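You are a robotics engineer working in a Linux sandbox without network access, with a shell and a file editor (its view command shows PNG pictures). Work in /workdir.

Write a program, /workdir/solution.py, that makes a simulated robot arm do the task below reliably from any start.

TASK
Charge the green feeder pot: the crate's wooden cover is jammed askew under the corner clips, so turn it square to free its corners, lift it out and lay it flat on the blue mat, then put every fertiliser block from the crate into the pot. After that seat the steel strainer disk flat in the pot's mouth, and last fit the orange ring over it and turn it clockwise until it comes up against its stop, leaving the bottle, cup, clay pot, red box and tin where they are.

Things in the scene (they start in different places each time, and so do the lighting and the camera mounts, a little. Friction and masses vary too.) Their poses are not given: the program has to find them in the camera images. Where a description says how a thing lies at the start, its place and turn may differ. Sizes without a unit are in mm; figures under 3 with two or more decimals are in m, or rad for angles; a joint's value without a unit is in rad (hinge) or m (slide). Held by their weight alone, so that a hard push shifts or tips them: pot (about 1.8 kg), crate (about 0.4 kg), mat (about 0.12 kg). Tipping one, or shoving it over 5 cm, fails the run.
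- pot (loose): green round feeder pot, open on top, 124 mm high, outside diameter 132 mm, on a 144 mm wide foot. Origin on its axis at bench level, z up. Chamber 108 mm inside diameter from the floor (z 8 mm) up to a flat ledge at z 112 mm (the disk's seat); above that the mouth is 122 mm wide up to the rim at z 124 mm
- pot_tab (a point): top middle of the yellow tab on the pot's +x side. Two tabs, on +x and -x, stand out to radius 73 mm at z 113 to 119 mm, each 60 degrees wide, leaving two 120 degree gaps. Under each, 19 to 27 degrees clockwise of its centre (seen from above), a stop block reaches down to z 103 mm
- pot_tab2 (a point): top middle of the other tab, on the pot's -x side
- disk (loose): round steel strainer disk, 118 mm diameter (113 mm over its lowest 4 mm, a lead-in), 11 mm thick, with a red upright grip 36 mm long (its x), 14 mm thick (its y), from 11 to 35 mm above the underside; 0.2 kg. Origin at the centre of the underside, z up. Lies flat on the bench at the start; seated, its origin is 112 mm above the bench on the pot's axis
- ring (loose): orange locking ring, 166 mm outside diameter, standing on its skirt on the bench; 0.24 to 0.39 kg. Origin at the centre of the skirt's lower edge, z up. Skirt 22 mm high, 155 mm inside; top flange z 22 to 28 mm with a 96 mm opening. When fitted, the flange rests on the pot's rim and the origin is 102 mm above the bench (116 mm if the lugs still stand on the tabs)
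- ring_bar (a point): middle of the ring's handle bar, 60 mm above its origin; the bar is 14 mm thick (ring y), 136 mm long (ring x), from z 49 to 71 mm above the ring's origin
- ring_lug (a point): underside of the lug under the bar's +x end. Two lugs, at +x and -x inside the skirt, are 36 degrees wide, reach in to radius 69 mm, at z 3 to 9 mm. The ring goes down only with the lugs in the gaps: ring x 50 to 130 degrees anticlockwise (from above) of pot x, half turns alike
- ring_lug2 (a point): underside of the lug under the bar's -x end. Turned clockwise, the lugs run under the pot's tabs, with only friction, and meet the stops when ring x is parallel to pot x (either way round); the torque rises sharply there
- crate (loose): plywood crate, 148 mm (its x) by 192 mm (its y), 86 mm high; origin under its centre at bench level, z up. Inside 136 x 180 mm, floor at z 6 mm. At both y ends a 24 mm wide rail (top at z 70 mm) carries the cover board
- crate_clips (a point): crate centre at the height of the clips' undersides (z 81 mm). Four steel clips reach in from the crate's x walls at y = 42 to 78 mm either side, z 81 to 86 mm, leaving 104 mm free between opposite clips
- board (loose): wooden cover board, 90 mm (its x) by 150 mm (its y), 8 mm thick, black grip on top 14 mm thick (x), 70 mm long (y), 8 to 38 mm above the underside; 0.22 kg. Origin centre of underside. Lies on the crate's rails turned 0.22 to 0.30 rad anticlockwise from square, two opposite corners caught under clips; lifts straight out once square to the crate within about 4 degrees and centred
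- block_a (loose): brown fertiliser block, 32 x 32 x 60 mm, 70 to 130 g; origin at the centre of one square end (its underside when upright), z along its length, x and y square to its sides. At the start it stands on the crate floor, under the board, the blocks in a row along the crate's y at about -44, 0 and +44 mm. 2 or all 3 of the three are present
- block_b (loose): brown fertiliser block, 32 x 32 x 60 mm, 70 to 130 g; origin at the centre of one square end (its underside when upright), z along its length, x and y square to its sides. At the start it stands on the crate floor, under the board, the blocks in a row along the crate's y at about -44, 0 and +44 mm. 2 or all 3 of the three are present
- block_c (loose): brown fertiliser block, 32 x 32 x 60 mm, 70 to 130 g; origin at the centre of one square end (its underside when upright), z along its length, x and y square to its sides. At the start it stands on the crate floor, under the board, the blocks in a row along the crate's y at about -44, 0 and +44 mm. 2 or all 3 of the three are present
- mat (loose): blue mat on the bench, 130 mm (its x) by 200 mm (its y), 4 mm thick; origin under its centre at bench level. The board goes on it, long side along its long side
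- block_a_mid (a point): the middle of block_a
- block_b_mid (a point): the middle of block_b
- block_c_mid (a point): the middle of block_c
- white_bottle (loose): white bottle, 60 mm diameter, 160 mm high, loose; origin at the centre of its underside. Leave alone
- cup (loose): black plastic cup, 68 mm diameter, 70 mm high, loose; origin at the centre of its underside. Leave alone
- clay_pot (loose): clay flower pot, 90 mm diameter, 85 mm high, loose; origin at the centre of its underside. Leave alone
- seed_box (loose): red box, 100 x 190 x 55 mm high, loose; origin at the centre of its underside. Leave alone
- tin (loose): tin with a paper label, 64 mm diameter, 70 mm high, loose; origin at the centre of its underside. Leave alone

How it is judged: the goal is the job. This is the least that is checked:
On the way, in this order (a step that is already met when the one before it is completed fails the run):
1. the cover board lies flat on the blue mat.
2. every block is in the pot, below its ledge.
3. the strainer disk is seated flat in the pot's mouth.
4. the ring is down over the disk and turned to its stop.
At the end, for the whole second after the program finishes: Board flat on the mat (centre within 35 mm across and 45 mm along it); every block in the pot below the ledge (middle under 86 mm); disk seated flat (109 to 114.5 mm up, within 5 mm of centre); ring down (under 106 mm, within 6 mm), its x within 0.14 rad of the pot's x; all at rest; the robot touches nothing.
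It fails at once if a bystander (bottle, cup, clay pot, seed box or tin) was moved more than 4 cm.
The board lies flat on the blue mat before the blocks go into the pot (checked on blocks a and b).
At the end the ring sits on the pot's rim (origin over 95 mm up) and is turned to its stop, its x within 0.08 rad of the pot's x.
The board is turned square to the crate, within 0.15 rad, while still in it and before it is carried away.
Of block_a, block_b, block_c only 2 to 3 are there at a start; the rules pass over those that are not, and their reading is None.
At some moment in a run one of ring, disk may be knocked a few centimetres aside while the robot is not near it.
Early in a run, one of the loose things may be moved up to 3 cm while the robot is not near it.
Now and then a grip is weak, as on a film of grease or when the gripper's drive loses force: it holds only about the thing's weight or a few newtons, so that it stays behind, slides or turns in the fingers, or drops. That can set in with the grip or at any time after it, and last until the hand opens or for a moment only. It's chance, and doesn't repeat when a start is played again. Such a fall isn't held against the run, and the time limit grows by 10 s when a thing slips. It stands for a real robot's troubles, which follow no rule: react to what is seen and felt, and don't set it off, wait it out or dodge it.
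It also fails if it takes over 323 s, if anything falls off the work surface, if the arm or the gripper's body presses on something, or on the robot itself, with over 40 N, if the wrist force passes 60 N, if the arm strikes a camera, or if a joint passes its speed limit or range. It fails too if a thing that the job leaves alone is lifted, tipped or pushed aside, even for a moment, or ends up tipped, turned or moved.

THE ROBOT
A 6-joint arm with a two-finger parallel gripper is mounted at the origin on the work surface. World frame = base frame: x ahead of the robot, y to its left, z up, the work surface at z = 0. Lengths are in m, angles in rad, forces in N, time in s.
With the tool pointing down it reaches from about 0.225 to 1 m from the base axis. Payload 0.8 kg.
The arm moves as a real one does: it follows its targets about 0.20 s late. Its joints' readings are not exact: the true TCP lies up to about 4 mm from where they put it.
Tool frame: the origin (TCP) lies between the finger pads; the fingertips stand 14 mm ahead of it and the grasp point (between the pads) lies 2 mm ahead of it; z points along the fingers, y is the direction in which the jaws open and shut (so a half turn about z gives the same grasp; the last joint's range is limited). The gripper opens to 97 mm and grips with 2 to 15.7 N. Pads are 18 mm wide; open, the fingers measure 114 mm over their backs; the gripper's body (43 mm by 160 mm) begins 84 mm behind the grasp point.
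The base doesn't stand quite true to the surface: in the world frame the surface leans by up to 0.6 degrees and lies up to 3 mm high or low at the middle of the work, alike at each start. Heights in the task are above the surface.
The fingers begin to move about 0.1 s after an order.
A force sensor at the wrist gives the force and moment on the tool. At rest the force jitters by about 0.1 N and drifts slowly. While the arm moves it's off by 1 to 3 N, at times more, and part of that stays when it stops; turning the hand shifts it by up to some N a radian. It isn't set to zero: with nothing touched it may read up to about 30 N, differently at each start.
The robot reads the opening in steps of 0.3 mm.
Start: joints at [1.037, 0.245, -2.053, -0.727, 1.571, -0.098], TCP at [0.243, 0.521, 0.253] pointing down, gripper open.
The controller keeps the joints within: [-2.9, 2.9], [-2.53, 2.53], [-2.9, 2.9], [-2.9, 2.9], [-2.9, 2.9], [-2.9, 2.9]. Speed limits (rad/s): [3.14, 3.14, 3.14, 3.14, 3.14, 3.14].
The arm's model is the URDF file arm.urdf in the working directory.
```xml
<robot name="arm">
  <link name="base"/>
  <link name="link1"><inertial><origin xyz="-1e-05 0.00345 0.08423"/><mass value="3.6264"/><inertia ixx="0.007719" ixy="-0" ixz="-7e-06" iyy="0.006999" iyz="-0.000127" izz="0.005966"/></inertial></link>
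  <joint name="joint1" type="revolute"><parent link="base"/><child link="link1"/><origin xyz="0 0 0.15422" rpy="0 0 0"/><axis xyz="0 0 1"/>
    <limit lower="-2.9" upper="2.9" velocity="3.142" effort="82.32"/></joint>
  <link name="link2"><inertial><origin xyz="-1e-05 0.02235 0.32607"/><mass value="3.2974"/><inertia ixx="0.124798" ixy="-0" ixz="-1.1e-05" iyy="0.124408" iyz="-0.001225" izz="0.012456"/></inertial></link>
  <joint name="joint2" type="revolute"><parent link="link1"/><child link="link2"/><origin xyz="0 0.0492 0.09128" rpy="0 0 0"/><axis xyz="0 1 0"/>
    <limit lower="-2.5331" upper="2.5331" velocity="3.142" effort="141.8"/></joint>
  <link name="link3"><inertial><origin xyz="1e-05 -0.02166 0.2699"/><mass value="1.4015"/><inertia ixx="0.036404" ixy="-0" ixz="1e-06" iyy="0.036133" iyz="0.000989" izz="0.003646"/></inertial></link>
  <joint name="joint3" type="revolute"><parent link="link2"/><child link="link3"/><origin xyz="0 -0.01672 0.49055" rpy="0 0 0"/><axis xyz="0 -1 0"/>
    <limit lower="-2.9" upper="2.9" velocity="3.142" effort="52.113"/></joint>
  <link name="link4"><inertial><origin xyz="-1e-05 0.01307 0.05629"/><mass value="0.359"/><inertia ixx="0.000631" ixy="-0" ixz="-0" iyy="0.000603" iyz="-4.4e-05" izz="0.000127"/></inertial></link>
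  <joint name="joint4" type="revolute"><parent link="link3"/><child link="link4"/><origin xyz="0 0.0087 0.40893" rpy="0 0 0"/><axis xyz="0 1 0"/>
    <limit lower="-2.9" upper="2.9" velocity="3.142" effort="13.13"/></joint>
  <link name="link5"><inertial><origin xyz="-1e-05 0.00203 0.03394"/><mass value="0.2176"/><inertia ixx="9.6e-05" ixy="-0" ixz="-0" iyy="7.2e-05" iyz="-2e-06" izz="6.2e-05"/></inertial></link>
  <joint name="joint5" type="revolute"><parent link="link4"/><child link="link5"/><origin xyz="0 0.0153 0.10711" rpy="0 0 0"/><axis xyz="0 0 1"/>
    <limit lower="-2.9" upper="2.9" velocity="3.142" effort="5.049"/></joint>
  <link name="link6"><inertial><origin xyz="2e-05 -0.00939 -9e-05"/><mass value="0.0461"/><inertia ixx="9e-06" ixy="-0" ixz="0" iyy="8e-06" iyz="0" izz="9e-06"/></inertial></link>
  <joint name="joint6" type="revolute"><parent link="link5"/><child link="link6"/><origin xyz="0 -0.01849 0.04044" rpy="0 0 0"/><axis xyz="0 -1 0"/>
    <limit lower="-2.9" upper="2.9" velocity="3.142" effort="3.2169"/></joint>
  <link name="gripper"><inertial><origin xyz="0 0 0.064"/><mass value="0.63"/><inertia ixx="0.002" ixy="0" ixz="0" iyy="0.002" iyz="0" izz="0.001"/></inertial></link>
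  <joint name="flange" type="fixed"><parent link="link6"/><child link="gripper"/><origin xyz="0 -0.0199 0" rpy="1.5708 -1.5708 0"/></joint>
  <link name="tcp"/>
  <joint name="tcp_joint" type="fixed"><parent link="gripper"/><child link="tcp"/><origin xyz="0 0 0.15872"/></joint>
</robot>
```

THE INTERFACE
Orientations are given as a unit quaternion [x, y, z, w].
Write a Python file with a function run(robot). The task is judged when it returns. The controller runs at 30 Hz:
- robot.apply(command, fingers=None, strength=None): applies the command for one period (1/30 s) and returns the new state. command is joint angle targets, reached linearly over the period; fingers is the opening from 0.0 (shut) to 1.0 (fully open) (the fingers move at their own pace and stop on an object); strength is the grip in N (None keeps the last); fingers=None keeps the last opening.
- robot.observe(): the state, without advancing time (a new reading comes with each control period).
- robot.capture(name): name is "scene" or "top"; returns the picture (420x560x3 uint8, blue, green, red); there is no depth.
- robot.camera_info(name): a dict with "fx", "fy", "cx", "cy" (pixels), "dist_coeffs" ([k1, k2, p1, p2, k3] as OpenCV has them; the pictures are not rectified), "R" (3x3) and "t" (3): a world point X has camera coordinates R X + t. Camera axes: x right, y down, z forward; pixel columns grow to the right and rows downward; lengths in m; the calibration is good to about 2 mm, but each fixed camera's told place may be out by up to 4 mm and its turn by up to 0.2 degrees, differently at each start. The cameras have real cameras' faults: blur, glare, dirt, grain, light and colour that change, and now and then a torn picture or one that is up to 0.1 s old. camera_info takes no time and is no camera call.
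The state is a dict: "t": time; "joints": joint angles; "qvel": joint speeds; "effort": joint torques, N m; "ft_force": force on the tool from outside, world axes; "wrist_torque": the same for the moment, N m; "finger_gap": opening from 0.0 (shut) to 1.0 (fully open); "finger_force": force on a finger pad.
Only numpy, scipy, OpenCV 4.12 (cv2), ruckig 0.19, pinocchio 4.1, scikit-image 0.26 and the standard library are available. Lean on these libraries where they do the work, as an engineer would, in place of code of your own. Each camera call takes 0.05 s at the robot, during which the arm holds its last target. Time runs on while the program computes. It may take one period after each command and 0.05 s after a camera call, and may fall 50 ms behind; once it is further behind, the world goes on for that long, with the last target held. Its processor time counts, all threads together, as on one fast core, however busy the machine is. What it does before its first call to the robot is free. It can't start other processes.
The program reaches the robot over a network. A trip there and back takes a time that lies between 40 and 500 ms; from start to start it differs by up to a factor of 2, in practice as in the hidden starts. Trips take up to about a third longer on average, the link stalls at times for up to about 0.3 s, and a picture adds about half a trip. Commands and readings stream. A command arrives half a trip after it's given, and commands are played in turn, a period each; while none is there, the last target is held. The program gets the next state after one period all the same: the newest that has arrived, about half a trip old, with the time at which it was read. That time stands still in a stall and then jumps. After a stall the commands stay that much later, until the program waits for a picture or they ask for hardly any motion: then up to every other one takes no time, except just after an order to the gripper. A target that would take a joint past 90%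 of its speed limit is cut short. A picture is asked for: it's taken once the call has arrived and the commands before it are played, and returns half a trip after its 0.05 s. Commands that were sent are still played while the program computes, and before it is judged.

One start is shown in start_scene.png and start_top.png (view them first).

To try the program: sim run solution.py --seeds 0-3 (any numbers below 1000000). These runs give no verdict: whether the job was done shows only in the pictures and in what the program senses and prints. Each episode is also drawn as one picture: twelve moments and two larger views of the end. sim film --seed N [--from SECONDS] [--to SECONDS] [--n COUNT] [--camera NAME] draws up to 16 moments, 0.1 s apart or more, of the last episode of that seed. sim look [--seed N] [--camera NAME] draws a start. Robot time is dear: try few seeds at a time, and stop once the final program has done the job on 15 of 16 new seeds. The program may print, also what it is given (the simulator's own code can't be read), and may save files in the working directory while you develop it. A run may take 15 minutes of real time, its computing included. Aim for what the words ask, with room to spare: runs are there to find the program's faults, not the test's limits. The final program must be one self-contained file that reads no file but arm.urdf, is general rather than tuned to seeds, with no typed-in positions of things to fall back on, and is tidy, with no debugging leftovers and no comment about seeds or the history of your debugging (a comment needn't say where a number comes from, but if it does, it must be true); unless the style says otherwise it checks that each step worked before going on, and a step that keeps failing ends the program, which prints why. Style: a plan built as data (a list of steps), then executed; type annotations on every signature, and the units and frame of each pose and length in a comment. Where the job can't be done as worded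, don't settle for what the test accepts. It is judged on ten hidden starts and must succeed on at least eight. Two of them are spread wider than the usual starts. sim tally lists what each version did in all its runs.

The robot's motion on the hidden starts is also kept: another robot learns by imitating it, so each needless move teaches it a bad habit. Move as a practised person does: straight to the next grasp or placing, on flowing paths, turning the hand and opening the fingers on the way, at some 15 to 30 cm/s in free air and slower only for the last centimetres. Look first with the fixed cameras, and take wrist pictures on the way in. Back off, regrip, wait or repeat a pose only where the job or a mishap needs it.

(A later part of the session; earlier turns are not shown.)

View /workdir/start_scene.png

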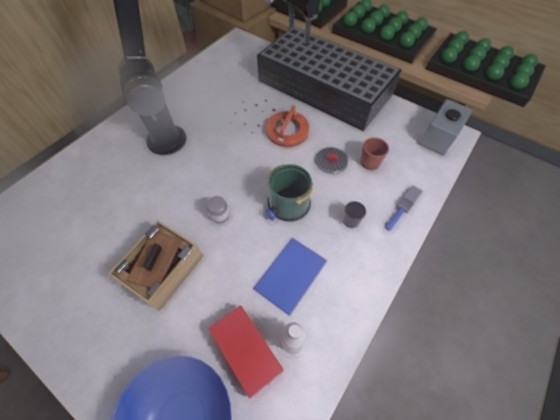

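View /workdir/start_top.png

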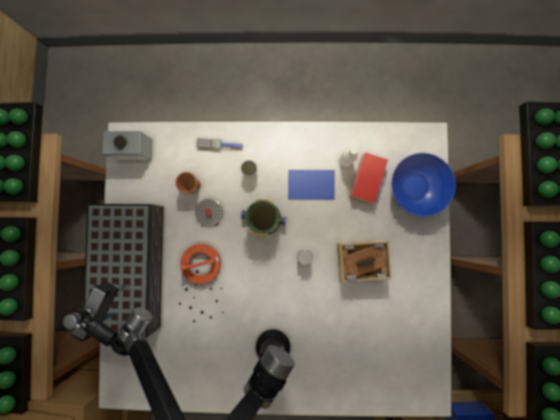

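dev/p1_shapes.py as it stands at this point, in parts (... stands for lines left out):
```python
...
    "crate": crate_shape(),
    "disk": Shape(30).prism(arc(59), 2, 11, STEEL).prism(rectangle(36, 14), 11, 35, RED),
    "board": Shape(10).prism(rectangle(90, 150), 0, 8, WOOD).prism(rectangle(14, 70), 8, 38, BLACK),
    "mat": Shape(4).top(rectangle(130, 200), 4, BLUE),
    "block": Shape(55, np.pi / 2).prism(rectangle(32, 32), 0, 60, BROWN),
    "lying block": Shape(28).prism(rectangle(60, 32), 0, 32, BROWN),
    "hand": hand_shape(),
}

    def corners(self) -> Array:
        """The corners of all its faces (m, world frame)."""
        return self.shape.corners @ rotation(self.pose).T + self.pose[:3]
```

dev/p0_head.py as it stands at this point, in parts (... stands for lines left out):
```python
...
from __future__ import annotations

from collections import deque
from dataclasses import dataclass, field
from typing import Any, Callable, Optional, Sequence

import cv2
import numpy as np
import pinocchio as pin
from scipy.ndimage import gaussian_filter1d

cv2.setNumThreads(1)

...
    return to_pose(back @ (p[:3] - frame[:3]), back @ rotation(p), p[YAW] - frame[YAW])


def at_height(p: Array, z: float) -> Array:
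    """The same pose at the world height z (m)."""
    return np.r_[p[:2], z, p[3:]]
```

```bash
cd /workdir; python - <<'E'
def sub(f,*pairs):
    s=open(f).read()
    for a,b in pairs:
        assert a in s,(f,a)
        s=s.replace(a,b)
    open(f,'w').write(s)
sub('dev/p1_shapes.py',('''"mat": Shape(4).top(rectangle(130, 200), 4, BLUE),''','''"mat": Shape(4).face(np.c_[rectangle(130, 200), np.full(4, 4)], (0, 0, 1), -50, BLUE, "top"),'''),
('''        return self.shape.corners @ rotation(self.pose).T + self.pose[:3]
''','''        return placed(self.shape.corners, self.pose)

    def clearance(self, points: Array) -> float:
        """The least distance (m) from world points to its box, seen from above; negative inside."""
        local = np.abs((points - self.pose[:3]) @ rotation(self.pose))[:, :2]
        beyond = local - np.abs(self.shape.corners[:, :2]).max(axis=0)
        return float((np.linalg.norm(beyond.clip(0), axis=1) + beyond.max(axis=1).clip(None, 0)).min())
'''))
sub('dev/p0_head.py',('''def at_height''','''def placed(points: Array, frame: Array) -> Array:
    """Points (m) given in a pose's frame, in the world frame."""
    return points @ rotation(frame).T + frame[:3]


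def patch(half_x: float, half_y: float, count: int = 7) -> Array:
    """A grid of points (m) that covers a level rectangle about the origin."""
    xs, ys = np.linspace(-half_x, half_x, count), np.linspace(-half_y, half_y, count)
    return np.stack(np.meshgrid(xs, ys, 0.0), axis=-1).reshape(-1, 3)


def at_height'''),('from scipy.ndimage import gaussian_filter1d\n',''),('dataclass, field','dataclass, replace'))
sub('dev/p2_vision.py',
('''    return max(turned, key=lambda p: sum(np.prod(window.likeness(p)) for window in windows))''','''    return min(turned, key=lambda p: sum(window.misfit(p) for window in windows))'''),
('''    def likeness(self''','''    def misfit(self, p: Array) -> float:
        """The colour that a drawing at p leaves unexplained; light and shade count for little."""
        clear = self.clear.reshape(-1, 1)
        shares, image = self.shares(p, self.view.blur).reshape(len(clear), -1) * clear, self.image.reshape(-1, 3) * clear
        colours = np.linalg.solve(shares.T @ shares + np.eye(len(self.nominal)), shares.T @ image + self.nominal)
        miss = image - shares @ colours
        return float(((miss - 0.8 * miss.mean(axis=1, keepdims=True)) ** 2).sum())

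    def own_share(self, p: Array) -> Array:
        """The body's share in each pixel that the robot does not hide."""
        return self.shares(p, self.view.blur)[..., 1:self.own + 1].sum(axis=2) * self.clear

    def likeness(self'''),
("patch = np.s_[","area = np.s_["),("tints[patch]","tints[area]"),("energy[patch]","energy[area]"),("seen[patch]","seen[area]"),
("def overlaps(patch: Array","def overlaps(area: Array"),("each place in a patch","each place in an area"),("sliding_window_view(patch,","sliding_window_view(area,"),
('''list[tuple[Array, Array]] = []  # world point (m), pixel at which it was seen''','''list[tuple[Array, Array, float]] = []'''),
('''pixel: Array) -> None:
        """Corrects the camera's pose, trusting most the sightings near this point (m, world)."""
        self.sightings.append((point, pixel))
        points, pixels = map''','''pixel: Array, error: float) -> None:
        """Notes that a world point (m) was seen at a pixel, give or take `error` pixels.

        The camera's pose is then corrected from all sightings, trusting most those near this one.
        """
        self.sightings.append((point, pixel, error))
        points, pixels, errors = map'''),
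("np.repeat(0.2 + 0.6 * np","np.repeat(errors + 0.6 * np"))
sub('dev/p3_kin.py',("np.vstack(finger) @ rotation(hand).T + hand[:3]","placed(np.vstack(finger), hand)"),
('''        self.recent.append(setpoint)
        self.command = BLEND @ np.array(self.recent)
        self.joints = solve_joints(self.command, self.joints)
''','''        self.recent.append(setpoint)
        command = BLEND @ np.array(self.recent)
        joints = solve_joints(command, self.joints)
        if (np.abs(joints) > MODEL.upperPositionLimit - 0.02).any() or np.abs(joints - self.joints).max() > 0.3:
            self.recent.extend([self.command] * len(BLEND))
            raise Mishap("the pose is out of the arm's reach")
        self.command, self.joints = command, joints
'''),
('''        self.held_width: Optional[float] = None  # m, while something is in the fingers
''','''        self.held_width: Optional[float] = None  # m, while something is in the fingers
        self.gripped_at = self.command
'''),
('''Ends the move on contact, or if the fingers have closed on nothing.''','''Ends the move on contact, on losing the load, or on a weak grip before the load is lifted.'''),
('''        if self.held_width is not None and self.gap < self.held_width - 0.006:
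            self.held_width = None
            self.wait(len(BLEND) * PERIOD)
            raise Mishap("it slipped out of the fingers")
''','''        if self.held_width is None:
            return
        if self.gap < self.held_width - 0.006:
            self.held_width = None
            self.wait(len(BLEND) * PERIOD)
            raise Mishap("it slipped out of the fingers")
        if self.state["finger_force"] < 0.5 * GRIP_FORCE and np.linalg.norm((self.command - self.gripped_at)[:3]) < 0.006:
            self.held_width = None
            self.give_way()
            raise Mishap("the grip is weak")
'''),("TURN_RATE = 1.3 ","TURN_RATE = 1.6 "))
E
cat > dev/p4_job.py <<'E'
# ------------------------------------------------------------------------------------ scene

BENCH = np.array([-0.0085, 0.004, 0.0033])  # its plane, measured by touch: world z = BENCH . (x, y, 1), in m
BLUR = {"top": 1.15, "scene": 0.92}         # pixels

# Heights above the bench (m) of what things rest on; for the ring, of its origin when fitted.
MAT_TOP, CRATE_FLOOR, RAILS, CRATE_RIM = 0.004, 0.006, 0.07, 0.086
POT_FLOOR, RING_SEAT, DISK_SEAT, POT_RIM = 0.008, 0.102, 0.112, 0.124
RESTS = {"board": (0.0, MAT_TOP, RAILS, CRATE_RIM, POT_RIM), "disk": (0.0,), "ring": (0.0, RING_SEAT)}

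LEVEL = (0.02, 0.02, 0.0, 0.3, 0.0, 0.0)      # fit spreads (m, rad) for a thing that lies flat
ANYHOW = (0.02, 0.02, 0.03, 0.3, 0.15, 0.15)  # and for one that may lie on something, or lean
LEAST_LIKENESS = {"disk": 0.4, "pot": 0.5, "ring": 0.65, "crate": 0.65, "board": 0.7, "mat": 0.7}
MOVED = 0.006  # m: a thing seen farther than this from where it was has been moved


def above_bench(p: Array, height: float = 0.0) -> Array:
    """The pose put `height` (m) above the bench and parallel to it."""
    return np.r_[p[:2], height + BENCH @ (p[X], p[Y], 1.0), p[YAW], BENCH[Y], -BENCH[X]]


def height_of(p: Array) -> float:
    """A pose's height (m) above the bench."""
    return float(p[Z] - above_bench(p)[Z])


def lean(p: Array) -> float:
    """A pose's angle (rad) from lying parallel to the bench."""
    return float(np.linalg.norm((p - above_bench(p))[TILT]))


class Scene:
    """What the cameras last showed, and where the things are believed to be."""

    def __init__(self, arm: Arm) -> None:
        self.arm = arm
        self.cameras = {name: Camera(arm.robot.camera_info(name)) for name in BLUR}
        self.views: list[View] = []
        self.things: dict[str, Body] = {}

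    def __getitem__(self, name: str) -> Array:
        """A thing's last known pose (world frame)."""
        return self.things[name].pose

    def look(self, calibrate: bool = True) -> None:
        """Takes a picture with each camera and, if the hand is still, corrects the camera by it."""
        self.views = []
        for name, camera in self.cameras.items():
            picture = self.arm.robot.capture(name)
            state = self.arm.state = self.arm.robot.observe()
            masks = robot_masks(camera, picture.shape[:2], state["joints"], self.arm.gap)
            view = View(camera, balance(picture, camera), *masks, BLUR[name])
            self.views.append(view)
            if calibrate and np.abs(state["qvel"]).max() < 0.025:
                self.sight_hand(view, Body("hand", self.arm.actual))

    @staticmethod
    def sight_hand(view: View, hand: Body) -> None:
        """Tells the view's camera where it saw the hand, if enough of the hand is in sight."""
        window = Window(view, hand, (), 4)
        if window.in_sight(hand.pose) < 0.45:
            return
        seen = fit([view], hand, (0.008, 0.008, 0, 0, 0, 0), rough=not view.camera.sightings)
        certainty = np.linalg.eigvalsh(window.equations(seen, np.eye(6)[:2] * 0.0015, 0.0)[0])[0]
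        error = 0.15 + 0.8 / np.sqrt(max(certainty, 1e-3))  # pixels
        DBG(None, 'hand', (seen - hand.pose)[:2] * 1000, error)
        middle = np.array([0.0, 0.0, hand.shape.key_height])
        view.camera.add_sighting(placed(middle, hand.pose), view.camera.project(placed(middle, seen)), error)

    def others(self, name: str) -> list[Body]:
        """All the known things but one."""
        return [body for other, body in self.things.items() if other != name]

    def in_sight(self, body: Body) -> list[float]:
        """The share of a body that the robot leaves in sight, for each view."""
        return [Window(view, body, (), 0).in_sight(body.pose) for view in self.views]

    def measure(self, name: str, guess: Array, spread: Sequence[float], rough: bool = False) -> tuple[float, Array]:
        """The likeness and the pose that come of fitting a thing from a guess."""
        others = self.others(name)
        if rough and name in ("ring", "disk"):
            guess = fit(self.views, Body(name, guess), np.multiply(spread, (1, 1, 1, 0, 1, 1)), others, rough=True)
            guess, rough = best_yaw(self.views, Body(name, guess), others), False
        found = fit(self.views, Body(name, guess), spread, others, rough)
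        return likeness(self.views, Body(name, found), others), found

    def accept(self, name: str, results: Sequence[tuple[float, Array]]) -> Array:
        """Keeps the likeliest of some fits as the thing's pose, if it is likely enough."""
        score, found = max(results, key=lambda result: result[0], default=(0.0, pose()))
        DBG(self.arm, name, score, found)
        if score < LEAST_LIKENESS[name]:
            raise Mishap(f"cannot see the {name}")
        self.things.setdefault(name, Body(name, found)).pose = found
        return found

    def refit(self, name: str, guess: Array, spread: Sequence[float]) -> Array:
        """Measures a thing that should be at about the given pose."""
        return self.accept(name, [self.measure(name, guess, spread)])

    def find(self, name: str) -> Array:
        """Searches the whole bench for a thing that stands on it."""
        found = candidates(self.views, name, 0.0)
        guesses = [above_bench(p) for score, p in found[:3] if score > found[0][0] - 0.06]
        return self.accept(name, [self.measure(name, p, LEVEL, rough=True) for p in guesses])

    def track(self, name: str) -> Array:
        """Finds a thing again where it stood, or a few centimetres from there."""
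        last = self[name]
        stayed = self.measure(name, last, LEVEL)
        guesses = [np.r_[p[:2], last[Z], p[YAW], last[TILT]] for _, p in
                   candidates(self.views, name, last[Z], last, count=1) if apart(p, last) > 2 * MOVED]
        results = [self.measure(name, p, LEVEL, rough=True) for p in guesses]
        results = [result for result in results if apart(result[1], last) > MOVED]
        if apart(stayed[1], last) > MOVED:
            stayed = self.measure(name, stayed[1], LEVEL, rough=True)
        found = self.accept(name, results + [stayed])
        found[Z] = above_bench(found, height_of(last))[Z]
        return found

    def refresh(self, name: str) -> None:
        """Tracks a thing if it is in plain sight."""
        if max(self.in_sight(self.things[name])) > 0.7:
            self.track(name)

    def search(self, name: str) -> Array:
        """Searches for a thing that may have fallen, and may lie on something or lean."""
        guesses = [self[name]] + [p for z in (0.0, 0.06, 0.115) for _, p in candidates(self.views, name, z)[:2]]
        results = [self.measure(name, p, ANYHOW, rough=True) for p in guesses]
        score, best = max(results, key=lambda result: result[0])
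        for tilt in arc(0.4, 0, 270, 4):
            leaning = self.measure(name, np.r_[best[:4], tilt], ANYHOW, rough=True)
            results.append((leaning[0] - 0.02, leaning[1]))
        found = self.accept(name, results)
        rest = min(RESTS[name], key=lambda height: abs(height - height_of(found)))
        if abs(rest - height_of(found)) < 0.007 and lean(found) < 0.08:
            found = self.refit(name, above_bench(found, rest), LEVEL)
        return found

    def fixtures(self) -> Array:
        """World points (m) on the bench that are under large dark things, which may be tall."""
        grid = search_grid(0.0)
        dark = np.all([view.sample(grid)[0].mean(axis=2) < 0.42 for view in self.views], axis=0)
        dark &= np.linalg.norm(grid - self["pot"][:3], axis=2) > 0.13
        _, labels, stats, _ = cv2.connectedComponentsWithStats(dark.astype(np.uint8))
        return grid[dark & (stats[labels, cv2.CC_STAT_AREA] * SEARCH_CELL ** 2 > 0.012)]


def mean_hue(view: View, points: Array) -> tuple[float, float]:
    """The hue (rad) of a view's mean colour at some world points (m), and the share in sight."""
    colours, seen = view.sample(points[None])
    return float(hue((colours * seen[..., None]).sum(axis=(0, 1)))), float(seen.mean())


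def floor_hue(view: View, crate: Array) -> tuple[float, float]:
    """The hue (rad) of the crate's plywood to both sides of the blocks, and the share in sight."""
    strips = np.vstack([patch(0.006, 0.036) + (x, 0.0, 0.066) for x in (-0.04, 0.04)])
    return mean_hue(view, placed(strips, crate))


def block_contrast(scene: Scene, block: Array) -> float:
    """How much redder (rad of hue) than the plywood the top of a block standing at this pose looks."""
    total, weights = 0.0, 0.05
    for view, trust in zip(scene.views, (1.0, 2.0)):
        top, top_seen = mean_hue(view, placed(patch(0.009, 0.009) + (0.0, 0.0, 0.06), block))
        floor, floor_seen = floor_hue(view, scene["crate"])
        weight = trust * top_seen ** 4 * floor_seen
        total, weights = total + weight * (top - floor), weights + weight
    return total / weights


def block_evidence(scene: Scene, index: int, earlier: View, contrast: float, known: Sequence[Body]) -> Array:
    """For each pixel of a view, how much (0 to 1) it looks like a block other than the known ones.

    In the crate blocks are told by hue, in the pot by redness, and elsewhere by being dark, brown
    and new since the `earlier` view.
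    """
    view = scene.views[index]

    def region(points: Array) -> Array:
        hull = cv2.convexHull(np.rint(view.camera.project(points)).astype(np.int32))
        return cv2.fillConvexPoly(np.zeros(view.image.shape[:2], np.uint8), hull, 1) > 0

    image = cv2.GaussianBlur(view.image, (0, 0), 1.0)
    tints, before = tint(image), tint(cv2.GaussianBlur(earlier.image, (0, 0), 1.0))
    brown = np.clip(tints[..., 0] / 0.07, 0, 1) * np.clip((0.9 - image.mean(axis=2)) / 0.15, 0, 1)
    new = np.maximum(np.linalg.norm((tints - before)[..., :2], axis=2) / 0.04 - 0.8, earlier.arm_mask | earlier.hand_mask)
    evidence = brown * np.clip(new, 0, 1) * (tints[..., 0] < 0.3)
    evidence[region(scene.things["crate"].corners())] = 0
    inside = region(placed(patch(0.064, 0.065, 2) + (0.0, 0.0, 0.075), scene["crate"]))
    redder = (hue(image) - floor_hue(view, scene["crate"])[0]) / contrast
    evidence[inside] = (np.clip(1.5 * redder - 0.25, 0, 1) * (image[..., 2] > image[..., 0] + 0.02))[inside]
    evidence[region(scene.things["pot"].corners())] = 0
    inside = region(placed(np.c_[arc(0.054), np.full(24, DISK_SEAT)], scene["pot"]))
    evidence[inside] = np.clip(tints[..., 0] / 0.05, 0, 1)[inside]
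    for block in known:
        evidence[region(block.corners())] = 0
    return evidence.astype(np.float32)


def floor_under(scene: Scene, p: Array) -> float:
    """The height (m) above the bench of what a block at this place would stand on."""
    floors = (("crate", CRATE_FLOOR), ("board", MAT_TOP + 0.008), ("mat", MAT_TOP))
    if apart(p, scene["pot"]) < 0.06:
        return POT_FLOOR
    return next((height for name, height in floors if scene.things[name].clearance(p[None, :3]) < 0), 0.0)


def loose_blocks(scene: Scene, earlier: Sequence[View], contrast: float, known: Sequence[Body], near: Array) -> list[Body]:
    """The blocks other than the known ones within some 25 cm of a pose, the plainest first."""
    evidence = [block_evidence(scene, i, view, contrast, known) for i, view in enumerate(earlier)]
    views = [replace(view, image=1 - share[..., None] * (1 - np.float32(BROWN))) for view, share in zip(scene.views, evidence)]
    others = [scene.things["crate"], scene.things["pot"], *known]
    found = []
    for name in ("block", "lying block"):
        for score, p in candidates(views, name, MAT_TOP, near, radius=0.25, count=6):
            if score < 0.4:
                break
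            block = Body(name, above_bench(p, floor_under(scene, p)))
            block.pose = fit(views, block, (0.008, 0.008, 0, 0.2, 0, 0), others, rough=True)
            covered = area = 0.0
            for view, share in zip(views, evidence):
                window = Window(view, block, others, 2)
                own = window.own_share(block.pose)
                covered, area = covered + (own * share[window.crop]).sum(), area + own.sum()
            DBG(None, 'cand', name, score, block.pose[:4], covered / (area + 1), covered - 0.5 * area)
            if covered > 0.5 * area + 5:
                found.append((covered - 0.5 * area, block))
    blocks: list[Body] = []
    for _, block in sorted(found, key=lambda entry: -entry[0]):
        if all(other.clearance(block.pose[None, :3]) > 0.01 for other in blocks):
            blocks.append(block)
    return blocks


E
cat > dev/p5_task.py <<'E'
# --------------------------------------------------------------------------------- handling

CLEAR_HEIGHT = 0.17  # m: the hand and its load cross the bench above the tallest thing on it
FINGERTIPS = 0.012   # m below the grasp point
FINGER = 0.0085      # m, thickness
SENSOR = 0.161       # m above the grasp point
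CREEP = 0.008        # m/s: slow enough to stop the bare fingers on a hard surface


@dataclass(frozen=True)
class Grasp:
    """How a thing is taken."""
    hand: Array     # the hand's pose in the thing's frame
    width: float    # m between the pads when it is held
    opening: float  # m between the pads on the way in and out


GRASPS = {
    "board": Grasp(pose(z=0.027, yaw=np.pi / 2), 0.014, 0.044),
    "block": Grasp(pose(z=0.046), 0.032, 0.06),
    "lying block": Grasp(pose(z=0.02), 0.032, 0.06),
    "disk": Grasp(pose(z=0.029), 0.014, 0.054),
    "ring": Grasp(pose(z=0.066), 0.014, 0.05),
}


class Blocks:
    """What is known of the fertiliser blocks."""

    def __init__(self) -> None:
        self.row: dict[float, Body] = {}  # those standing in the crate, by their place (m along its y)
        self.cleared: set[float] = set()  # places that are done with
        self.contrast = 0.0               # rad of hue between a block and the plywood
        self.left: Optional[int] = None   # how many are not in the pot yet
        self.count = 0                    # how many there are
        self.in_pot: list[Body] = []
        self.bearing: Optional[float] = None  # rad, world: from the pot's axis to the first spot in it
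        self.disturbed = False            # one has slipped, so they may not be where they were put
        self.lost_at = pose()             # world frame: the hand's pose at that moment
        self.earlier: list[View] = []     # pictures from before it


class Job:
    """The robot, what it knows of the scene, and the moves that all steps share."""

    def __init__(self, robot: Any) -> None:
        self.arm = Arm(robot)
        self.scene = Scene(self.arm)
        self.blocks = Blocks()
        self.fixtures = np.zeros((0, 3))  # m, world frame: points under tall dark things
        self.load: Optional[Body] = None  # the thing last taken
        self.grip = pose()                # the hand's pose in that thing's frame
        self.unloaded = 0.0               # N: the upward force read before it was taken
        self.aim = pose()                 # m, world frame: correction learnt from catching on the pot
        self.finished: set[str] = set()   # what only touch can confirm: "disk", "ring", "clear"

    def holds(self, name: str) -> bool:
        """Whether the thing is in the fingers."""
        return self.arm.held_width is not None and self.load.name.endswith(name)

    def load_at(self, hand: Array) -> Array:
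        """The held thing's pose with the hand at the given pose (world frame)."""
        return compose(hand, relative(self.grip, pose()))

    def hand_for(self, p: Array, grip: Optional[Array] = None, period: float = np.pi, turn: float = 0.0) -> Array:
        """The hand's pose for a thing at pose p, or at p turned by whole periods (rad).

        `grip` is the hand's pose in the thing's frame, by default the present one; the wrist is
        left room to turn by `turn` (rad) afterwards.
        """
        grip = self.grip if grip is None else grip
        hand = compose(p, grip)
        return compose(p + pose(yaw=self.arm.reachable_yaw(hand, period, turn) - hand[YAW]), grip)

    def grasp_pose(self, body: Body, grasp: Grasp, turn: float = 0.0) -> Array:
        """The hand's pose (world frame) for a grasp, with the jaws the handier way round."""
        hand = compose(body.pose, grasp.hand)
        hand[YAW] = self.arm.reachable_yaw(hand, np.pi, turn)
        return hand

    def rise(self, z: float) -> None:
        """Goes straight up to the world height z (m), unless the hand is that high already."""
        if self.arm.goal[Z] < z:
            self.arm.move(at_height(self.arm.goal, z), FREE)

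    def cross_to(self, hand: Array, opening: Optional[float] = None) -> None:
        """Rises clear of everything and heads for the spot above a hand pose, turning on the way."""
        arm = self.arm
        cruise = max(hand[Z], CLEAR_HEIGHT + (FINGERTIPS if arm.held_width is None else self.grip[Z]))
        if apart(arm.goal, hand) < 0.02 and abs(arm.goal[YAW] - hand[YAW]) < 0.3 and arm.goal[Z] < cruise:
            cruise = max(hand[Z], arm.goal[Z])
        self.rise(cruise)
        arm.opening = opening or arm.opening
        arm.move(at_height(hand, cruise), FREE)

    def hover(self, hand: Array, opening: float, settle: float = 0.0) -> None:
        """Brings the open hand to 5 cm above a grasp pose, and takes a look after `settle` (s)."""
        above = hand + pose(z=0.05)
        self.cross_to(above, opening)
        self.arm.move(above, FREE, stop=True)
        self.arm.wait(settle)
        self.scene.look()

    def take(self, body: Body, grasp: Grasp, hand: Array, careful: bool = False) -> None:
        """Goes down to a hand pose and grips the body, taking a look while the fingers close."""
        arm = self.arm
        arm.opening = grasp.opening
        if careful:
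            arm.move(compose(hand, pose(z=0.05)), NEAR)
            arm.move(compose(hand, pose(z=0.032)), CLOSE, stop=True)
            arm.wait(0.4)
        self.unloaded = arm.wrench(8)[Z]
        touched = arm.pressing(1.5 if careful else 6.0)
        arm.move(compose(hand, pose(z=0.008)), CREEP if careful else NEAR, touched)
        arm.move(hand, CREEP if careful else CLOSE, touched, stop=True)
        arm.wait(0.1)
        arm.opening = 0.0
        arm.wait(0.1)
        self.scene.look()
        arm.await_fingers()
        DBG(arm, 'took', body.name, arm.gap, arm.state["finger_force"])
        if abs(arm.gap - grasp.width) > 0.004:
            raise Mishap(f"the fingers missed the {body.name}")
        arm.held_width, arm.gripped_at = grasp.width, arm.goal
        # The jaws centre and square the thing; where they hold it along the pads is as reached.
        self.load, self.grip = body, relative(body.pose, arm.actual)
        quarters = round(self.grip[YAW] / (np.pi / 2))
        self.grip[YAW], self.grip[X if quarters % 2 else Y] = quarters * np.pi / 2, 0.0
        body.pose = self.load_at(arm.actual)

    def ease_up(self, limit: float) -> None:
        """Lifts the load slowly at first, and puts it back if it pulls with over `limit` (N)."""
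        arm, start = self.arm, self.arm.goal
        try:
            arm.move(start + pose(z=0.026), CLOSE, lambda: arm.wrench(3)[Z] < self.unloaded - limit)
        except Contact:
            arm.move(start, CLOSE, stop=True)
            arm.held_width = None
            raise Mishap(f"the {self.load.name} is caught") from None

    def set_down(self, hand: Array, speed: float, early: float = 0.022) -> None:
        """Lowers the load to a hand pose, or until it stands on something up to `early` (m) above."""
        arm = self.arm
        touched = arm.pressing(5.0 if speed > CLOSE else 2.0)
        try:
            arm.move(hand + pose(z=0.01), speed, touched)
            arm.move(hand, min(speed, CLOSE), touched, stop=True)
            arm.wait(0.1, touched)
        except Contact:
            DBG(arm, 'contact', arm.actual - hand)
            if arm.actual[Z] > hand[Z] + early:
                raise
            arm.wait(0.3)

    def let_go(self, opening: float) -> None:
        """Opens the fingers to `opening` (m), taking a look while they move."""
        self.load.pose = self.load_at(self.arm.goal)
        self.arm.held_width, self.arm.opening = None, opening
        self.arm.wait(0.15)
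        self.scene.look()

    def back_off(self) -> None:
        """Frees the fingers and lifts the empty hand clear."""
        arm = self.arm
        if arm.opening == 0.0:
            arm.opening = max(arm.gap + 0.008, 0.03)
            arm.wait(0.3)
        self.rise(CLEAR_HEIGHT + FINGERTIPS + 0.02)

    def step_aside(self) -> None:
        """Swings the arm out of both cameras' way and takes a look."""
        hand = self.arm.goal
        bearing = np.arctan2(hand[Y], hand[X])
        swing = 0.7 if bearing < 0.6 else -0.9
        self.rise(CLEAR_HEIGHT + 0.05)
        aside = pose(0.45 * np.cos(bearing + swing), 0.45 * np.sin(bearing + swing), self.arm.goal[Z], hand[YAW] + swing)
        self.arm.move(aside, FREE, stop=True)
        self.arm.wait(0.25)
        self.scene.look()

    def find_again(self, name: str) -> None:
        """After a mishap, finds the board, disk or ring; the arm steps aside only if it has moved."""
        scene, last = self.scene, self.scene[name]
        self.back_off()
        self.arm.move(self.arm.goal, FREE, stop=True)
        self.arm.wait(0.25)
        scene.look()
        score, found = scene.measure(name, last, ANYHOW)
        if (score > LEAST_LIKENESS[name] + 0.15 and np.linalg.norm((found - last)[:3]) < MOVED
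                and lean(found) < 0.08 and min(abs(height_of(last) - rest) for rest in RESTS[name]) < 0.002):
            scene.refit(name, last, LEVEL)
        else:
            self.step_aside()
            scene.search(name)


def rests_flat(body: Body) -> bool:
    """Whether a thing's height and lean are known from what it lies on, not just from sight."""
    return lean(body.pose) < 0.01 and min(abs(height_of(body.pose) - rest) for rest in RESTS[body.name]) < 0.002


def survey(job: Job) -> None:
    """Finds all the things while the arm is still out of the way."""
    scene = job.scene
    scene.look(calibrate=False)
    for name in ("pot", "mat", "crate", "ring", "disk"):
        scene.find(name)
    job.fixtures = scene.fixtures()
    scene.refit("board", compose(scene["crate"], pose(z=RAILS, yaw=0.26)), LEVEL)


def surveyed(job: Job) -> bool:
    """Whether all the things were found."""
    return "board" in job.scene.things


def forget(job: Job) -> None:
    """Drops what a failed survey found."""
    job.scene.things.clear()


# ------------------------------------------------------------------------------------ board

def board_in_crate(job: Job) -> bool:
    """Whether the board lies on the crate's rails, below the clips."""
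    board = relative(job.scene["crate"], job.scene["board"])
    return abs(board[X]) < 0.025 and abs(board[Y]) < 0.025 and board[Z] < RAILS + 0.008


def take_board(job: Job) -> None:
    """Grips the board; in the crate, the closing jaws also centre it between the clips."""
    scene, board, grasp = job.scene, job.scene.things["board"], GRASPS["board"]
    job.hover(job.grasp_pose(board, grasp), grasp.opening, settle=0.25)
    if board_in_crate(job):
        in_crate = relative(scene["crate"], board.pose)
        board.pose = compose(scene.track("crate"), in_crate)
        centred = relative(scene["crate"], scene.track("board")) * (0, 1, 1, 1, 1, 1)
        board.pose = compose(scene["crate"], centred)
    elif rests_flat(board):
        scene.track("board")
    job.take(board, grasp, job.grasp_pose(board, grasp), careful=not rests_flat(board))
    scene.refresh("mat")


def square_board(job: Job) -> None:
    """Turns the board on its rails until it is square to the crate."""
    arm, scene = job.arm, job.scene
    if not job.holds("board"):
        take_board(job)
    askew = wrap(scene["board"][YAW] - scene["crate"][YAW], np.pi)
    arm.move(arm.goal - pose(yaw=askew), CLOSE, stop=True, turn_rate=0.7)
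    if arm.gap > arm.held_width + 0.002:
        arm.held_width = None
        raise Mishap("the board did not turn with the hand")
    job.load.pose = job.load_at(arm.goal)


def board_is_free(job: Job) -> bool:
    """Whether the board is held square to the crate, or is out of it."""
    askew = wrap(job.scene["board"][YAW] - job.scene["crate"][YAW], np.pi)
    return not board_in_crate(job) or job.holds("board") and abs(askew) < 0.03


def lay_board(job: Job) -> None:
    """Lifts the board out between the clips and lays it on the mat."""
    scene = job.scene
    if not job.holds("board"):
        take_board(job)
    if board_in_crate(job) and apart(job.arm.goal, job.arm.gripped_at) < 0.01:
        job.ease_up(5.0)
    hand = job.hand_for(above_bench(scene["mat"], MAT_TOP + 0.001))
    job.cross_to(hand)
    job.set_down(hand, FREE, early=0.1)
    job.let_go(GRASPS["board"].opening)
    scene.refit("board", scene["board"], ANYHOW)
    scene.track("mat")
    if not board_on_mat(job):
        raise Mishap("the board does not lie well on the mat")


def board_on_mat(job: Job) -> bool:
    """Whether the board lies flat on the mat, long side along long side."""
    board = relative(job.scene["mat"], job.scene["board"])
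    return (not job.holds("board") and abs(board[X]) < 0.02 and abs(board[Y]) < 0.025
            and abs(wrap(board[YAW], np.pi)) < 0.2 and board[Z] < MAT_TOP + 0.012 and lean(job.scene["board"]) < 0.15)


def recover_board(job: Job) -> None:
    """Finds the board again if it is out of the hand."""
    if not job.holds("board"):
        job.find_again("board")


# ----------------------------------------------------------------------------------- blocks

ROW = (0.044, 0.0, -0.044)  # m along the crate's y: where blocks stand at the start
SPOT_RADIUS = 0.029         # m from the pot's axis to each of three spots on its floor
BLOCK_LENGTH = 0.06         # m
LOWEST_IN_POT = 0.047       # m above the bench: the grasp point with the gripper's body 7 mm over the rim


def count_blocks(job: Job, afresh: bool = False) -> None:
    """Finds the blocks that stand in their places in the crate; those seen before stay unless `afresh`."""
    scene, blocks = job.scene, job.blocks
    scene.refresh("crate")
    places = {y: compose(scene["crate"], pose(y=y, z=CRATE_FLOOR, yaw=np.pi / 2)) for y in ROW}
    contrasts = {y: block_contrast(scene, p) for y, p in places.items()}
    DBG(None, 'hues', list(contrasts.values()))
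    least = 0.55
    if blocks.left is None:  # at least two are there, which shows what a block looks like in this light
        blocks.contrast, least = float(np.mean(sorted(contrasts.values())[1:])), 0.35
        if blocks.contrast < 0.08:
            raise Mishap("cannot see the blocks")
    blocks.row = {y: Body("block", places[y]) for y in ROW if y not in blocks.cleared
                  and (y in blocks.row and not afresh or contrasts[y] > least * blocks.contrast)}
    blocks.left = max(blocks.left or 0, len(blocks.row))
    blocks.count = max(blocks.count, blocks.left + len(blocks.in_pot))


def finger_points(hand: Array, opening: float) -> Array:
    """World points (m) that cover both fingers, seen from above, at the given opening (m)."""
    offset = np.array([0.0, (opening + FINGER) / 2, 0.0])
    finger = patch(0.009, FINGER / 2, 4)
    return placed(np.vstack([finger + offset, finger - offset]), hand)


def stray_grasp(job: Job, block: Body, neighbours: Sequence[Body]) -> Grasp:
    """The grasp of a fallen block that keeps the fingers clearest of walls and other blocks."""
    crate, usual = job.scene.things["crate"], GRASPS[block.name]
    length = 2 * block.shape.corners[:, X].max()
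    shifts = (0.0, 0.008, -0.008, 0.016, -0.016) if length > 0.05 else (0.0, 0.006, -0.006)
    options = [Grasp(usual.hand + pose(x=x), usual.width, usual.width + 0.02) for x in shifts]
    options += [Grasp(usual.hand + pose(y=y, yaw=np.pi / 2), length, length + 0.02) for y in (0.0, 0.006, -0.006)]

    def room(grasp: Grasp) -> float:
        hand = compose(block.pose, grasp.hand)
        points = finger_points(hand, grasp.opening)
        gaps = [0.005] + [other.clearance(points) for other in neighbours]
        if crate.clearance(block.pose[None, :3]) < 0:
            x, y, _ = np.abs((points - crate.pose[:3]) @ rotation(crate.pose)).T
            gaps += [0.068 - x.max(), 0.066 - y.max(), np.maximum(0.052 - x, 0.042 - y).min()]
        else:
            gaps += [crate.clearance(points), Body("hand", hand).clearance(job.scene["pot"][None, :3]) - 0.075]
        return min(gaps)

    return max(options, key=room)


def take_block(job: Job) -> None:
    """Takes the next block from the row or, when none stands there, one that has fallen."""
    scene, blocks = job.scene, job.blocks
    if blocks.row:
        y, block = next(iter(blocks.row.items()))
        others = scene.others("") + [other for other in blocks.row.values() if other is not block]
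        spread = (0.006, 0.006, 0, 0.15, 0, 0) if blocks.disturbed else (0.002, 0.002, 0, 0, 0, 0)
        place, block.pose = block.pose, fit(scene.views, block, spread, others, rough=blocks.disturbed)
        grasp, careful = GRASPS["block"], apart(place, block.pose) > 0.007
    else:
        y, strays = None, find_strays(job)
        if not strays:
            return
        block = min(strays, key=lambda stray: stray.name != "block")  # standing ones go in first
        grasp, careful = stray_grasp(job, block, [other for other in strays if other is not block]), True
    hand = job.grasp_pose(block, grasp)
    job.cross_to(hand, grasp.opening)
    try:
        job.take(block, grasp, hand, careful)
    except Mishap:
        blocks.cleared.add(y)
        raise
    finally:
        blocks.row.pop(y, None)
    if not blocks.disturbed:
        blocks.earlier = scene.views
    scene.refresh("pot")


def find_strays(job: Job) -> list[Body]:
    """The fallen blocks outside the pot; those that fell into it are noted as done."""
    scene, blocks = job.scene, job.blocks
    job.step_aside()
    found = loose_blocks(scene, blocks.earlier or scene.views, blocks.contrast, blocks.in_pot + list(blocks.row.values()),
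                         blocks.lost_at)
    for block in found[:blocks.left - len(blocks.row)]:
        if apart(block.pose, scene["pot"]) < 0.06:
            blocks.in_pot.append(block)
            blocks.left -= 1
    strays = [block for block in found if apart(block.pose, scene["pot"]) >= 0.06][:blocks.left - len(blocks.row)]
    if not strays and blocks.left > len(blocks.row):
        over_pot = apart(blocks.lost_at, scene["pot"]) < 0.07
        miscounted = not blocks.disturbed and blocks.count > 2
        if not (over_pot or miscounted):
            raise Mishap("cannot find a fallen block")
        blocks.left -= 1
    return strays


def spot_in_pot(job: Job) -> Array:
    """The pose (world frame) at which to leave the held block, clear of those in the pot."""
    pot, blocks = job.scene["pot"], job.blocks
    if blocks.bearing is None:
        blocks.bearing = job.load.pose[YAW]
    upright = job.load.name == "block"
    local = pose(x=SPOT_RADIUS) if upright else pose(x=0.018, yaw=np.pi / 2)
    turns = np.radians([0, 120, 240, 60, 180, 300, 30, 90, 150, 210, 270, 330])
    spots = [compose(above_bench(pose(*pot[:3], blocks.bearing + turn), POT_FLOOR + 0.0015), local) for turn in turns]
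    standing = [block for block in blocks.in_pot if block.name == "block"]

    def room(spot: Array, others: Sequence[Body]) -> float:
        points = np.vstack([placed(patch(*job.load.shape.corners[:, :2].max(axis=0)), spot),
                            finger_points(compose(spot, job.grip), job.arm.held_width + 0.008)])
        return min([0.001] + [other.clearance(points) for other in others])

    spot = max(spots, key=lambda spot: (room(spot, standing), room(spot, blocks.in_pot)))
    if not upright and room(spot, standing) < 0 and len(standing) > 1:  # no room: it goes across two tops
        a, b = standing[0].pose, standing[1].pose
        spot = above_bench(pose(*(a + b)[:3] / 2, np.arctan2(b[Y] - a[Y], b[X] - a[X])), POT_FLOOR + BLOCK_LENGTH + 0.002)
    return spot


def put_block(job: Job) -> None:
    """Carries the held block into the pot and leaves it there."""
    arm, scene, blocks = job.arm, job.scene, job.blocks
    spot = spot_in_pot(job)
    hand = job.hand_for(spot)
    hand[Z] = max(hand[Z], above_bench(hand, LOWEST_IN_POT)[Z])
    over_tops = at_height(hand, max(hand[Z], above_bench(hand, POT_FLOOR + BLOCK_LENGTH + 0.015)[Z] + job.grip[Z]))
    job.cross_to(hand + 0.25 * pose(*(scene["pot"] - spot)[:2]))
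    known = len(blocks.in_pot) == blocks.count - blocks.left and all(
        abs(apart(block.pose, scene["pot"]) - SPOT_RADIUS) < 0.004 and block.name == "block" for block in blocks.in_pot)
    try:
        arm.move(over_tops, NEAR, arm.pressing(5.0))
        if known and job.load.name == "block":
            job.set_down(hand, NEAR)
        else:  # a block may end up on a lying one, but not upright on an upright one
            arm.move(over_tops, NEAR, stop=True)
            arm.wait(0.3)
            job.set_down(hand, 0.02, early=0.04 if job.load.name == "block" else 0.047)
    except Contact:
        blocks.bearing += np.radians(40)
        raise
    job.let_go(arm.held_width + 0.008)
    blocks.in_pot.append(job.load)
    blocks.left -= 1


def move_blocks(job: Job) -> None:
    """Stands the blocks in the pot one by one, a third of a turn apart."""
    blocks = job.blocks
    if blocks.left is None:
        count_blocks(job)
    while blocks.left:
        if not job.holds("block"):
            take_block(job)
        if job.holds("block"):
            put_block(job)
            count_blocks(job)


def blocks_in_pot(job: Job) -> bool:
    """Whether every block has gone into the pot."""
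    return job.blocks.left == 0


def recover_blocks(job: Job) -> None:
    """Lifts a block that is still held; otherwise looks at what stands in the crate and in the pot."""
    blocks = job.blocks
    if job.holds("block"):
        job.rise(CLEAR_HEIGHT + job.grip[Z])
        return
    if job.load.name.endswith("block") and all(job.load is not block for block in blocks.in_pot):
        blocks.disturbed = True
    if job.arm.opening == 0.0:
        blocks.lost_at = job.arm.actual
    job.back_off()
    job.step_aside()
    count_blocks(job, afresh=True)
    if blocks.row and blocks.left > len(blocks.row) and apart(blocks.lost_at, job.scene["pot"]) < 0.15:
        find_strays(job)


# ---------------------------------------------------------------------------- disk and ring

ENTRY_ANGLE = np.radians(72)  # ring x from pot x when its lugs go down through the gaps
OVERTURN = 0.2                # rad past the stop's seen angle within which it must be felt


def disk_grasp(job: Job) -> Grasp:
    """The disk's grasp, shifted across the jaws if the gripper's body would meet something tall.

    The nearer finger then slides the disk out from beside it.
    """
    usual = GRASPS["disk"]
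    tall = np.vstack([job.fixtures, placed(np.c_[arc(0.073), np.zeros(24)], job.scene["pot"])])
    options = [Grasp(usual.hand + pose(y=y), usual.width, usual.opening + 2 * abs(y))
               for y in (0.0, 0.007, -0.007, 0.014, -0.014, 0.021, -0.021)]
    if height_of(job.scene["disk"]) > 0.06:
        return usual
    return max(options, key=lambda grasp: min(0.006, Body("hand", compose(job.scene["disk"], grasp.hand)).clearance(tall)))


def fetch(job: Job, name: str, yaw: Optional[float] = None) -> None:
    """Takes the disk or the ring, after a last look in case it has been knocked aside."""
    scene, body = job.scene, job.scene.things[name]
    if rests_flat(body):
        scene.refresh(name)
    hand = job.grasp_pose(body, GRASPS[name]) if name == "disk" else ring_grasp_pose(job)
    job.hover(hand, GRASPS[name].opening)
    flat = rests_flat(body)
    if flat:
        scene.track(name)
    grasp = disk_grasp(job) if name == "disk" else GRASPS[name]
    hand = compose(body.pose, grasp.hand)
    hand[YAW] = job.arm.goal[YAW] + wrap(hand[YAW] - job.arm.goal[YAW], np.pi)
    if apart(hand, job.arm.goal) > 0.005 or abs(hand[YAW] - job.arm.goal[YAW]) > 0.15:
        job.arm.opening = grasp.opening
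        job.arm.move(hand + pose(z=0.045), NEAR, stop=True)
    job.take(body, grasp, hand, careful=not flat)
    job.aim = pose()
    if apart(body.pose, scene["pot"]) > 0.13:
        scene.refresh("pot")


def ring_grasp_pose(job: Job) -> Array:
    """The hand's pose (world frame) on the ring's bar, the way round that takes least turning in all."""
    arm, scene = job.arm, job.scene
    if ring_down(job):
        return job.grasp_pose(scene.things["ring"], GRASPS["ring"], -angle_to_stop(job) - OVERTURN)
    hand = compose(scene["ring"], GRASPS["ring"].hand)
    entries = wrist_yaws(scene["pot"] + pose(yaw=ENTRY_ANGLE), np.pi, -ENTRY_ANGLE - OVERTURN)
    hand[YAW] = min(wrist_yaws(hand, np.pi, 0.0), key=lambda yaw: abs(yaw - arm.goal[YAW]) + 1.1 * np.abs(entries - yaw).min())
    return hand


def measure_over_pot(job: Job, hand: Array) -> None:
    """Stops at a hand pose above the pot and measures how the load really sits in the fingers."""
    arm, scene, name = job.arm, job.scene, job.load.name
    # Stopping a little short spares the base joint a reversal, which its friction makes inexact.
    sideways = np.array([-hand[Y], hand[X]]) / np.hypot(hand[X], hand[Y])
    short = hand + pose(*(0.006 * sideways * np.sign(sideways @ (arm.goal - hand)[:2])))
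    job.cross_to(short)
    arm.move(short, NEAR, stop=True)
    arm.wait(0.25)
    scene.look(calibrate=False)
    arm.watch(None)
    expected = job.load_at(arm.actual)
    seen = fit(scene.views, Body(name, expected), ANYHOW, scene.others(name), rough=True)
    DBG(None, 'any', (seen - expected) * 1000)
    if abs(seen[Z] - expected[Z]) < 0.006 and np.linalg.norm((seen - expected)[TILT]) < 0.08:
        seen = scene.refit(name, np.r_[seen[:2], expected[2:]], (0.01, 0.01, 0, 0, 0, 0))
    else:
        seen = scene.refit(name, np.r_[seen[:3], expected[YAW], seen[TILT]], (0.01, 0.01, 0.01, 0, 0.1, 0.1))
    DBG(None, 'lev', (seen - expected) * 1000, relative(expected, seen)[:2] * 1000)
    job.grip = relative(seen, arm.actual)


def insert(job: Job, seat: Array, edge: float, period: float, turn: float = 0.0) -> float:
    """Lowers the held thing to the pose `seat`; returns how much higher (m) it came to a stand.

    It could catch on the pot from `edge` (m) above the seat. If it does, the moment tells on which
    side, and the next try is aimed to clear that.
    """
    arm = job.arm
    measure_over_pot(job, job.hand_for(seat, None, period, turn) + pose(z=edge + 0.03))
    hand = job.hand_for(seat + job.aim, None, period, turn)
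    arm.move(hand + pose(z=edge + 0.008), 0.05)
    free, touched = arm.wrench(8), arm.pressing(1.6)
    try:
        arm.move(hand + pose(z=edge - 0.005), 0.018, touched)
        arm.move(hand, 0.025, touched, stop=True)
        arm.wait(0.2, touched)
    except Contact:
        short = arm.goal[Z] - hand[Z]
        arm.wait(0.2)
        force, moment = np.split(arm.wrench(5) - free, 2)
        DBG(arm, 'contact', short, force, moment)
        if short < 0.5 * edge:
            return short
        depth = SENSOR + job.grip[Z]
        side = np.array([-moment[Y] - depth * force[X], moment[X] - depth * force[Y]])  # lever arm times force
        if np.linalg.norm(side) > 0.02 * abs(force[Z]):
            # The disk goes inside the rim and must move off that side; the ring goes round it.
            job.aim[:2] += (0.002 if job.load.name == "ring" else -0.002) * side / np.linalg.norm(side)
        raise Mishap(f"the {job.load.name} caught on the pot") from None
    return 0.0


def seat_disk(job: Job) -> None:
    """Lays the disk on the ledge in the pot's mouth and checks that it lies there."""
    scene = job.scene
    if not job.holds("disk"):
        fetch(job, "disk")
    seat = above_bench(pose(*scene["pot"][:3], scene["disk"][YAW]), DISK_SEAT + 0.001)
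    insert(job, seat, 0.011, np.pi / 8)
    job.let_go(GRASPS["disk"].opening)
    disk = scene.refit("disk", scene["disk"], ANYHOW)
    DBG(None, 'rel', relative(scene["pot"], disk) * 1000)
    if apart(disk, seat) > 0.007 or height_of(disk) > DISK_SEAT + 0.007 or lean(disk) > 0.11:
        raise Mishap("the disk does not lie flat on the ledge")
    scene.things["disk"].pose = above_bench(pose(*seat[:3], disk[YAW]), DISK_SEAT)
    job.finished.add("disk")


def disk_seated(job: Job) -> bool:
    """Whether the disk was felt to go down to the ledge and seen to lie there."""
    return "disk" in job.finished


def recover_disk(job: Job) -> None:
    """Finds the disk again if it is out of the hand."""
    if not job.holds("disk"):
        job.find_again("disk")


def lower_ring(job: Job) -> None:
    """Lowers the ring onto the pot's rim with its lugs in the gaps between the tabs."""
    scene = job.scene
    if not job.holds("ring"):
        fetch(job, "ring")
        if apart(scene["ring"], scene["pot"]) < 0.02:
            job.ease_up(9.0)
    seat = above_bench(scene["pot"] + pose(yaw=ENTRY_ANGLE), RING_SEAT + 0.0005)
    if insert(job, seat, 0.019, np.pi, -ENTRY_ANGLE - OVERTURN) > 0.002:
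        job.let_go(GRASPS["ring"].opening)
        raise Mishap("the ring has shifted in the fingers")
    job.load.pose = job.load_at(job.arm.goal)


def angle_to_stop(job: Job) -> float:
    """How far (rad) the ring has still to be turned clockwise."""
    return wrap(job.scene["ring"][YAW] - job.scene["pot"][YAW] - np.pi / 3, np.pi) + np.pi / 3


def ring_down(job: Job) -> bool:
    """Whether the ring's flange is on the pot's rim, with the lugs before their stops."""
    ring = job.scene["ring"]
    return (apart(ring, job.scene["pot"]) < 0.009 and height_of(ring) < RING_SEAT + 0.008 and lean(ring) < 0.09
            and angle_to_stop(job) > -0.12)


def lock_ring(job: Job) -> None:
    """Turns the ring clockwise until its stop is felt, lets go and checks it."""
    arm, scene = job.arm, job.scene
    if not job.holds("ring"):
        fetch(job, "ring")
    ring, angle = job.load_at(arm.goal), angle_to_stop(job)

    def turned(by: float) -> Array:
        return compose(ring - pose(yaw=by), job.grip)

    def resisted(limit: float) -> Callable[[], bool]:
        before = arm.wrench(6)[5]
        return lambda: arm.wrench()[5] > before + limit or arm.gap > arm.held_width + 0.002

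    felt = False
    try:
        jammed = resisted(0.45)
        for by in np.linspace(0, max(angle - 0.14, min(angle, 0.03)), 4)[1:]:
            arm.move(turned(by), CLOSE, jammed, turn_rate=0.9)
        arm.move(turned(angle + OVERTURN), CLOSE, resisted(0.15), stop=True, turn_rate=0.15)
    except Contact:
        felt = arm.gap < arm.held_width + 0.002
    DBG(arm, 'stop at', felt, wrap(job.load_at(arm.actual)[YAW] - scene["pot"][YAW], np.pi))
    job.let_go(GRASPS["ring"].opening)
    by_touch = angle_to_stop(job)
    scene.refit("ring", scene["ring"], ANYHOW)
    DBG(None, 'rel', relative(scene["pot"], scene["ring"]) * 1000, angle_to_stop(job))
    if not (felt and ring_down(job) and abs(by_touch) < 0.09 and abs(angle_to_stop(job)) < 0.1):
        raise Mishap("the ring is not at its stop")
    job.finished.add("ring")


def ring_locked(job: Job) -> bool:
    """Whether the ring was felt to meet its stop and seen to stand there."""
    return "ring" in job.finished


def recover_ring(job: Job) -> None:
    """Finds the ring again if it is out of the hand."""
    if not job.holds("ring"):
        job.find_again("ring")


def withdraw(job: Job) -> None:
    """Lifts the open hand off the ring's bar."""
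    job.arm.move(job.arm.goal + pose(z=0.06), NEAR, stop=True)
    job.arm.wait(0.2)


def hand_is_clear(job: Job) -> bool:
    """Whether the fingertips are above the ring's bar."""
    return job.arm.actual[Z] - FINGERTIPS > job.scene["ring"][Z] + 0.085


# ------------------------------------------------------------------------------------- plan

@dataclass(frozen=True)
class Step:
    """One step of the plan: what to do, how to tell that it is done, and what to do if it fails."""
    title: str
    act: Callable[[Job], None]
    done: Callable[[Job], bool]
    recover: Callable[[Job], None]
    tries: int = 6


PLAN = [
    Step("find the things", survey, surveyed, forget),
    Step("turn the board square", square_board, board_is_free, recover_board),
    Step("lay the board on the mat", lay_board, board_on_mat, recover_board),
    Step("put the blocks into the pot", move_blocks, blocks_in_pot, recover_blocks, tries=9),
    Step("seat the disk", seat_disk, disk_seated, recover_disk),
    Step("lower the ring over it", lower_ring, ring_down, recover_ring),
    Step("turn the ring to its stop", lock_ring, ring_locked, recover_ring),
    Step("withdraw", withdraw, hand_is_clear, Job.back_off),
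]


def run(robot: Any) -> None:
    """Works through the plan, always at its first step that is not done."""
    job = Job(robot)
    tries = dict.fromkeys(PLAN, 0)
    failed: Optional[Step] = None
    reason = "its check keeps failing"
    while step := failed or next((step for step in PLAN if not step.done(job)), None):
        if tries[step] >= step.tries:
            print(f"Stopped: could not {step.title}: {reason}.")
            return
        try:
            (step.recover if failed else step.act)(job)
            tries[step] += not failed
            failed = None
        except Mishap as mishap:
            tries[step] += 1
            failed, reason = step, str(mishap)
            print(f"{job.arm.state['t']:.1f} s, {step.title}: {reason}")
    print("Done: the pot is charged and locked.")
E
python - <<'E'
def sub(f,*pairs):
    s=open(f).read()
    for a,b in pairs:
        assert a in s,(f,a)
        s=s.replace(a,b)
    open(f,'w').write(s)
sub('/workdir/dev/p2_vision.py',("        crop = np.s_","        crop = self.crop = np.s_"))
s=open('/workdir/dev/p3_kin.py').read()
a=s.index("        bearing = np.arctan2");b=s.index("        return float(min(yaws")
s=s[:a]+"        bearing, yaws = np.arctan2(hand[Y], hand[X]), wrist_yaws(hand, period, turn)\n"+s[b:]
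s=s.replace('''class Contact''','''def wrist_yaws(hand: Array, period: float, turn: float) -> Array:
    """The yaws (rad), whole periods from a hand pose's, from which the wrist can also turn by `turn`."""
    bearing = np.arctan2(hand[Y], hand[X])
    twists = wrap(hand[YAW] - bearing, period) + period * np.arange(-8, 9)
    return bearing + twists[np.maximum(abs(twists), abs(twists + turn)) < WRIST_RANGE]


class Contact''').replace("WRIST_RANGE = 2.8 ","WRIST_RANGE = 2.6 ")
open('/workdir/dev/p3_kin.py','w').write(s)
E
sh dev/build.sh; dev/go.sh dev/cur.py 9-11 f | grep -v -E ' hand | (crate|mat) 0'
```

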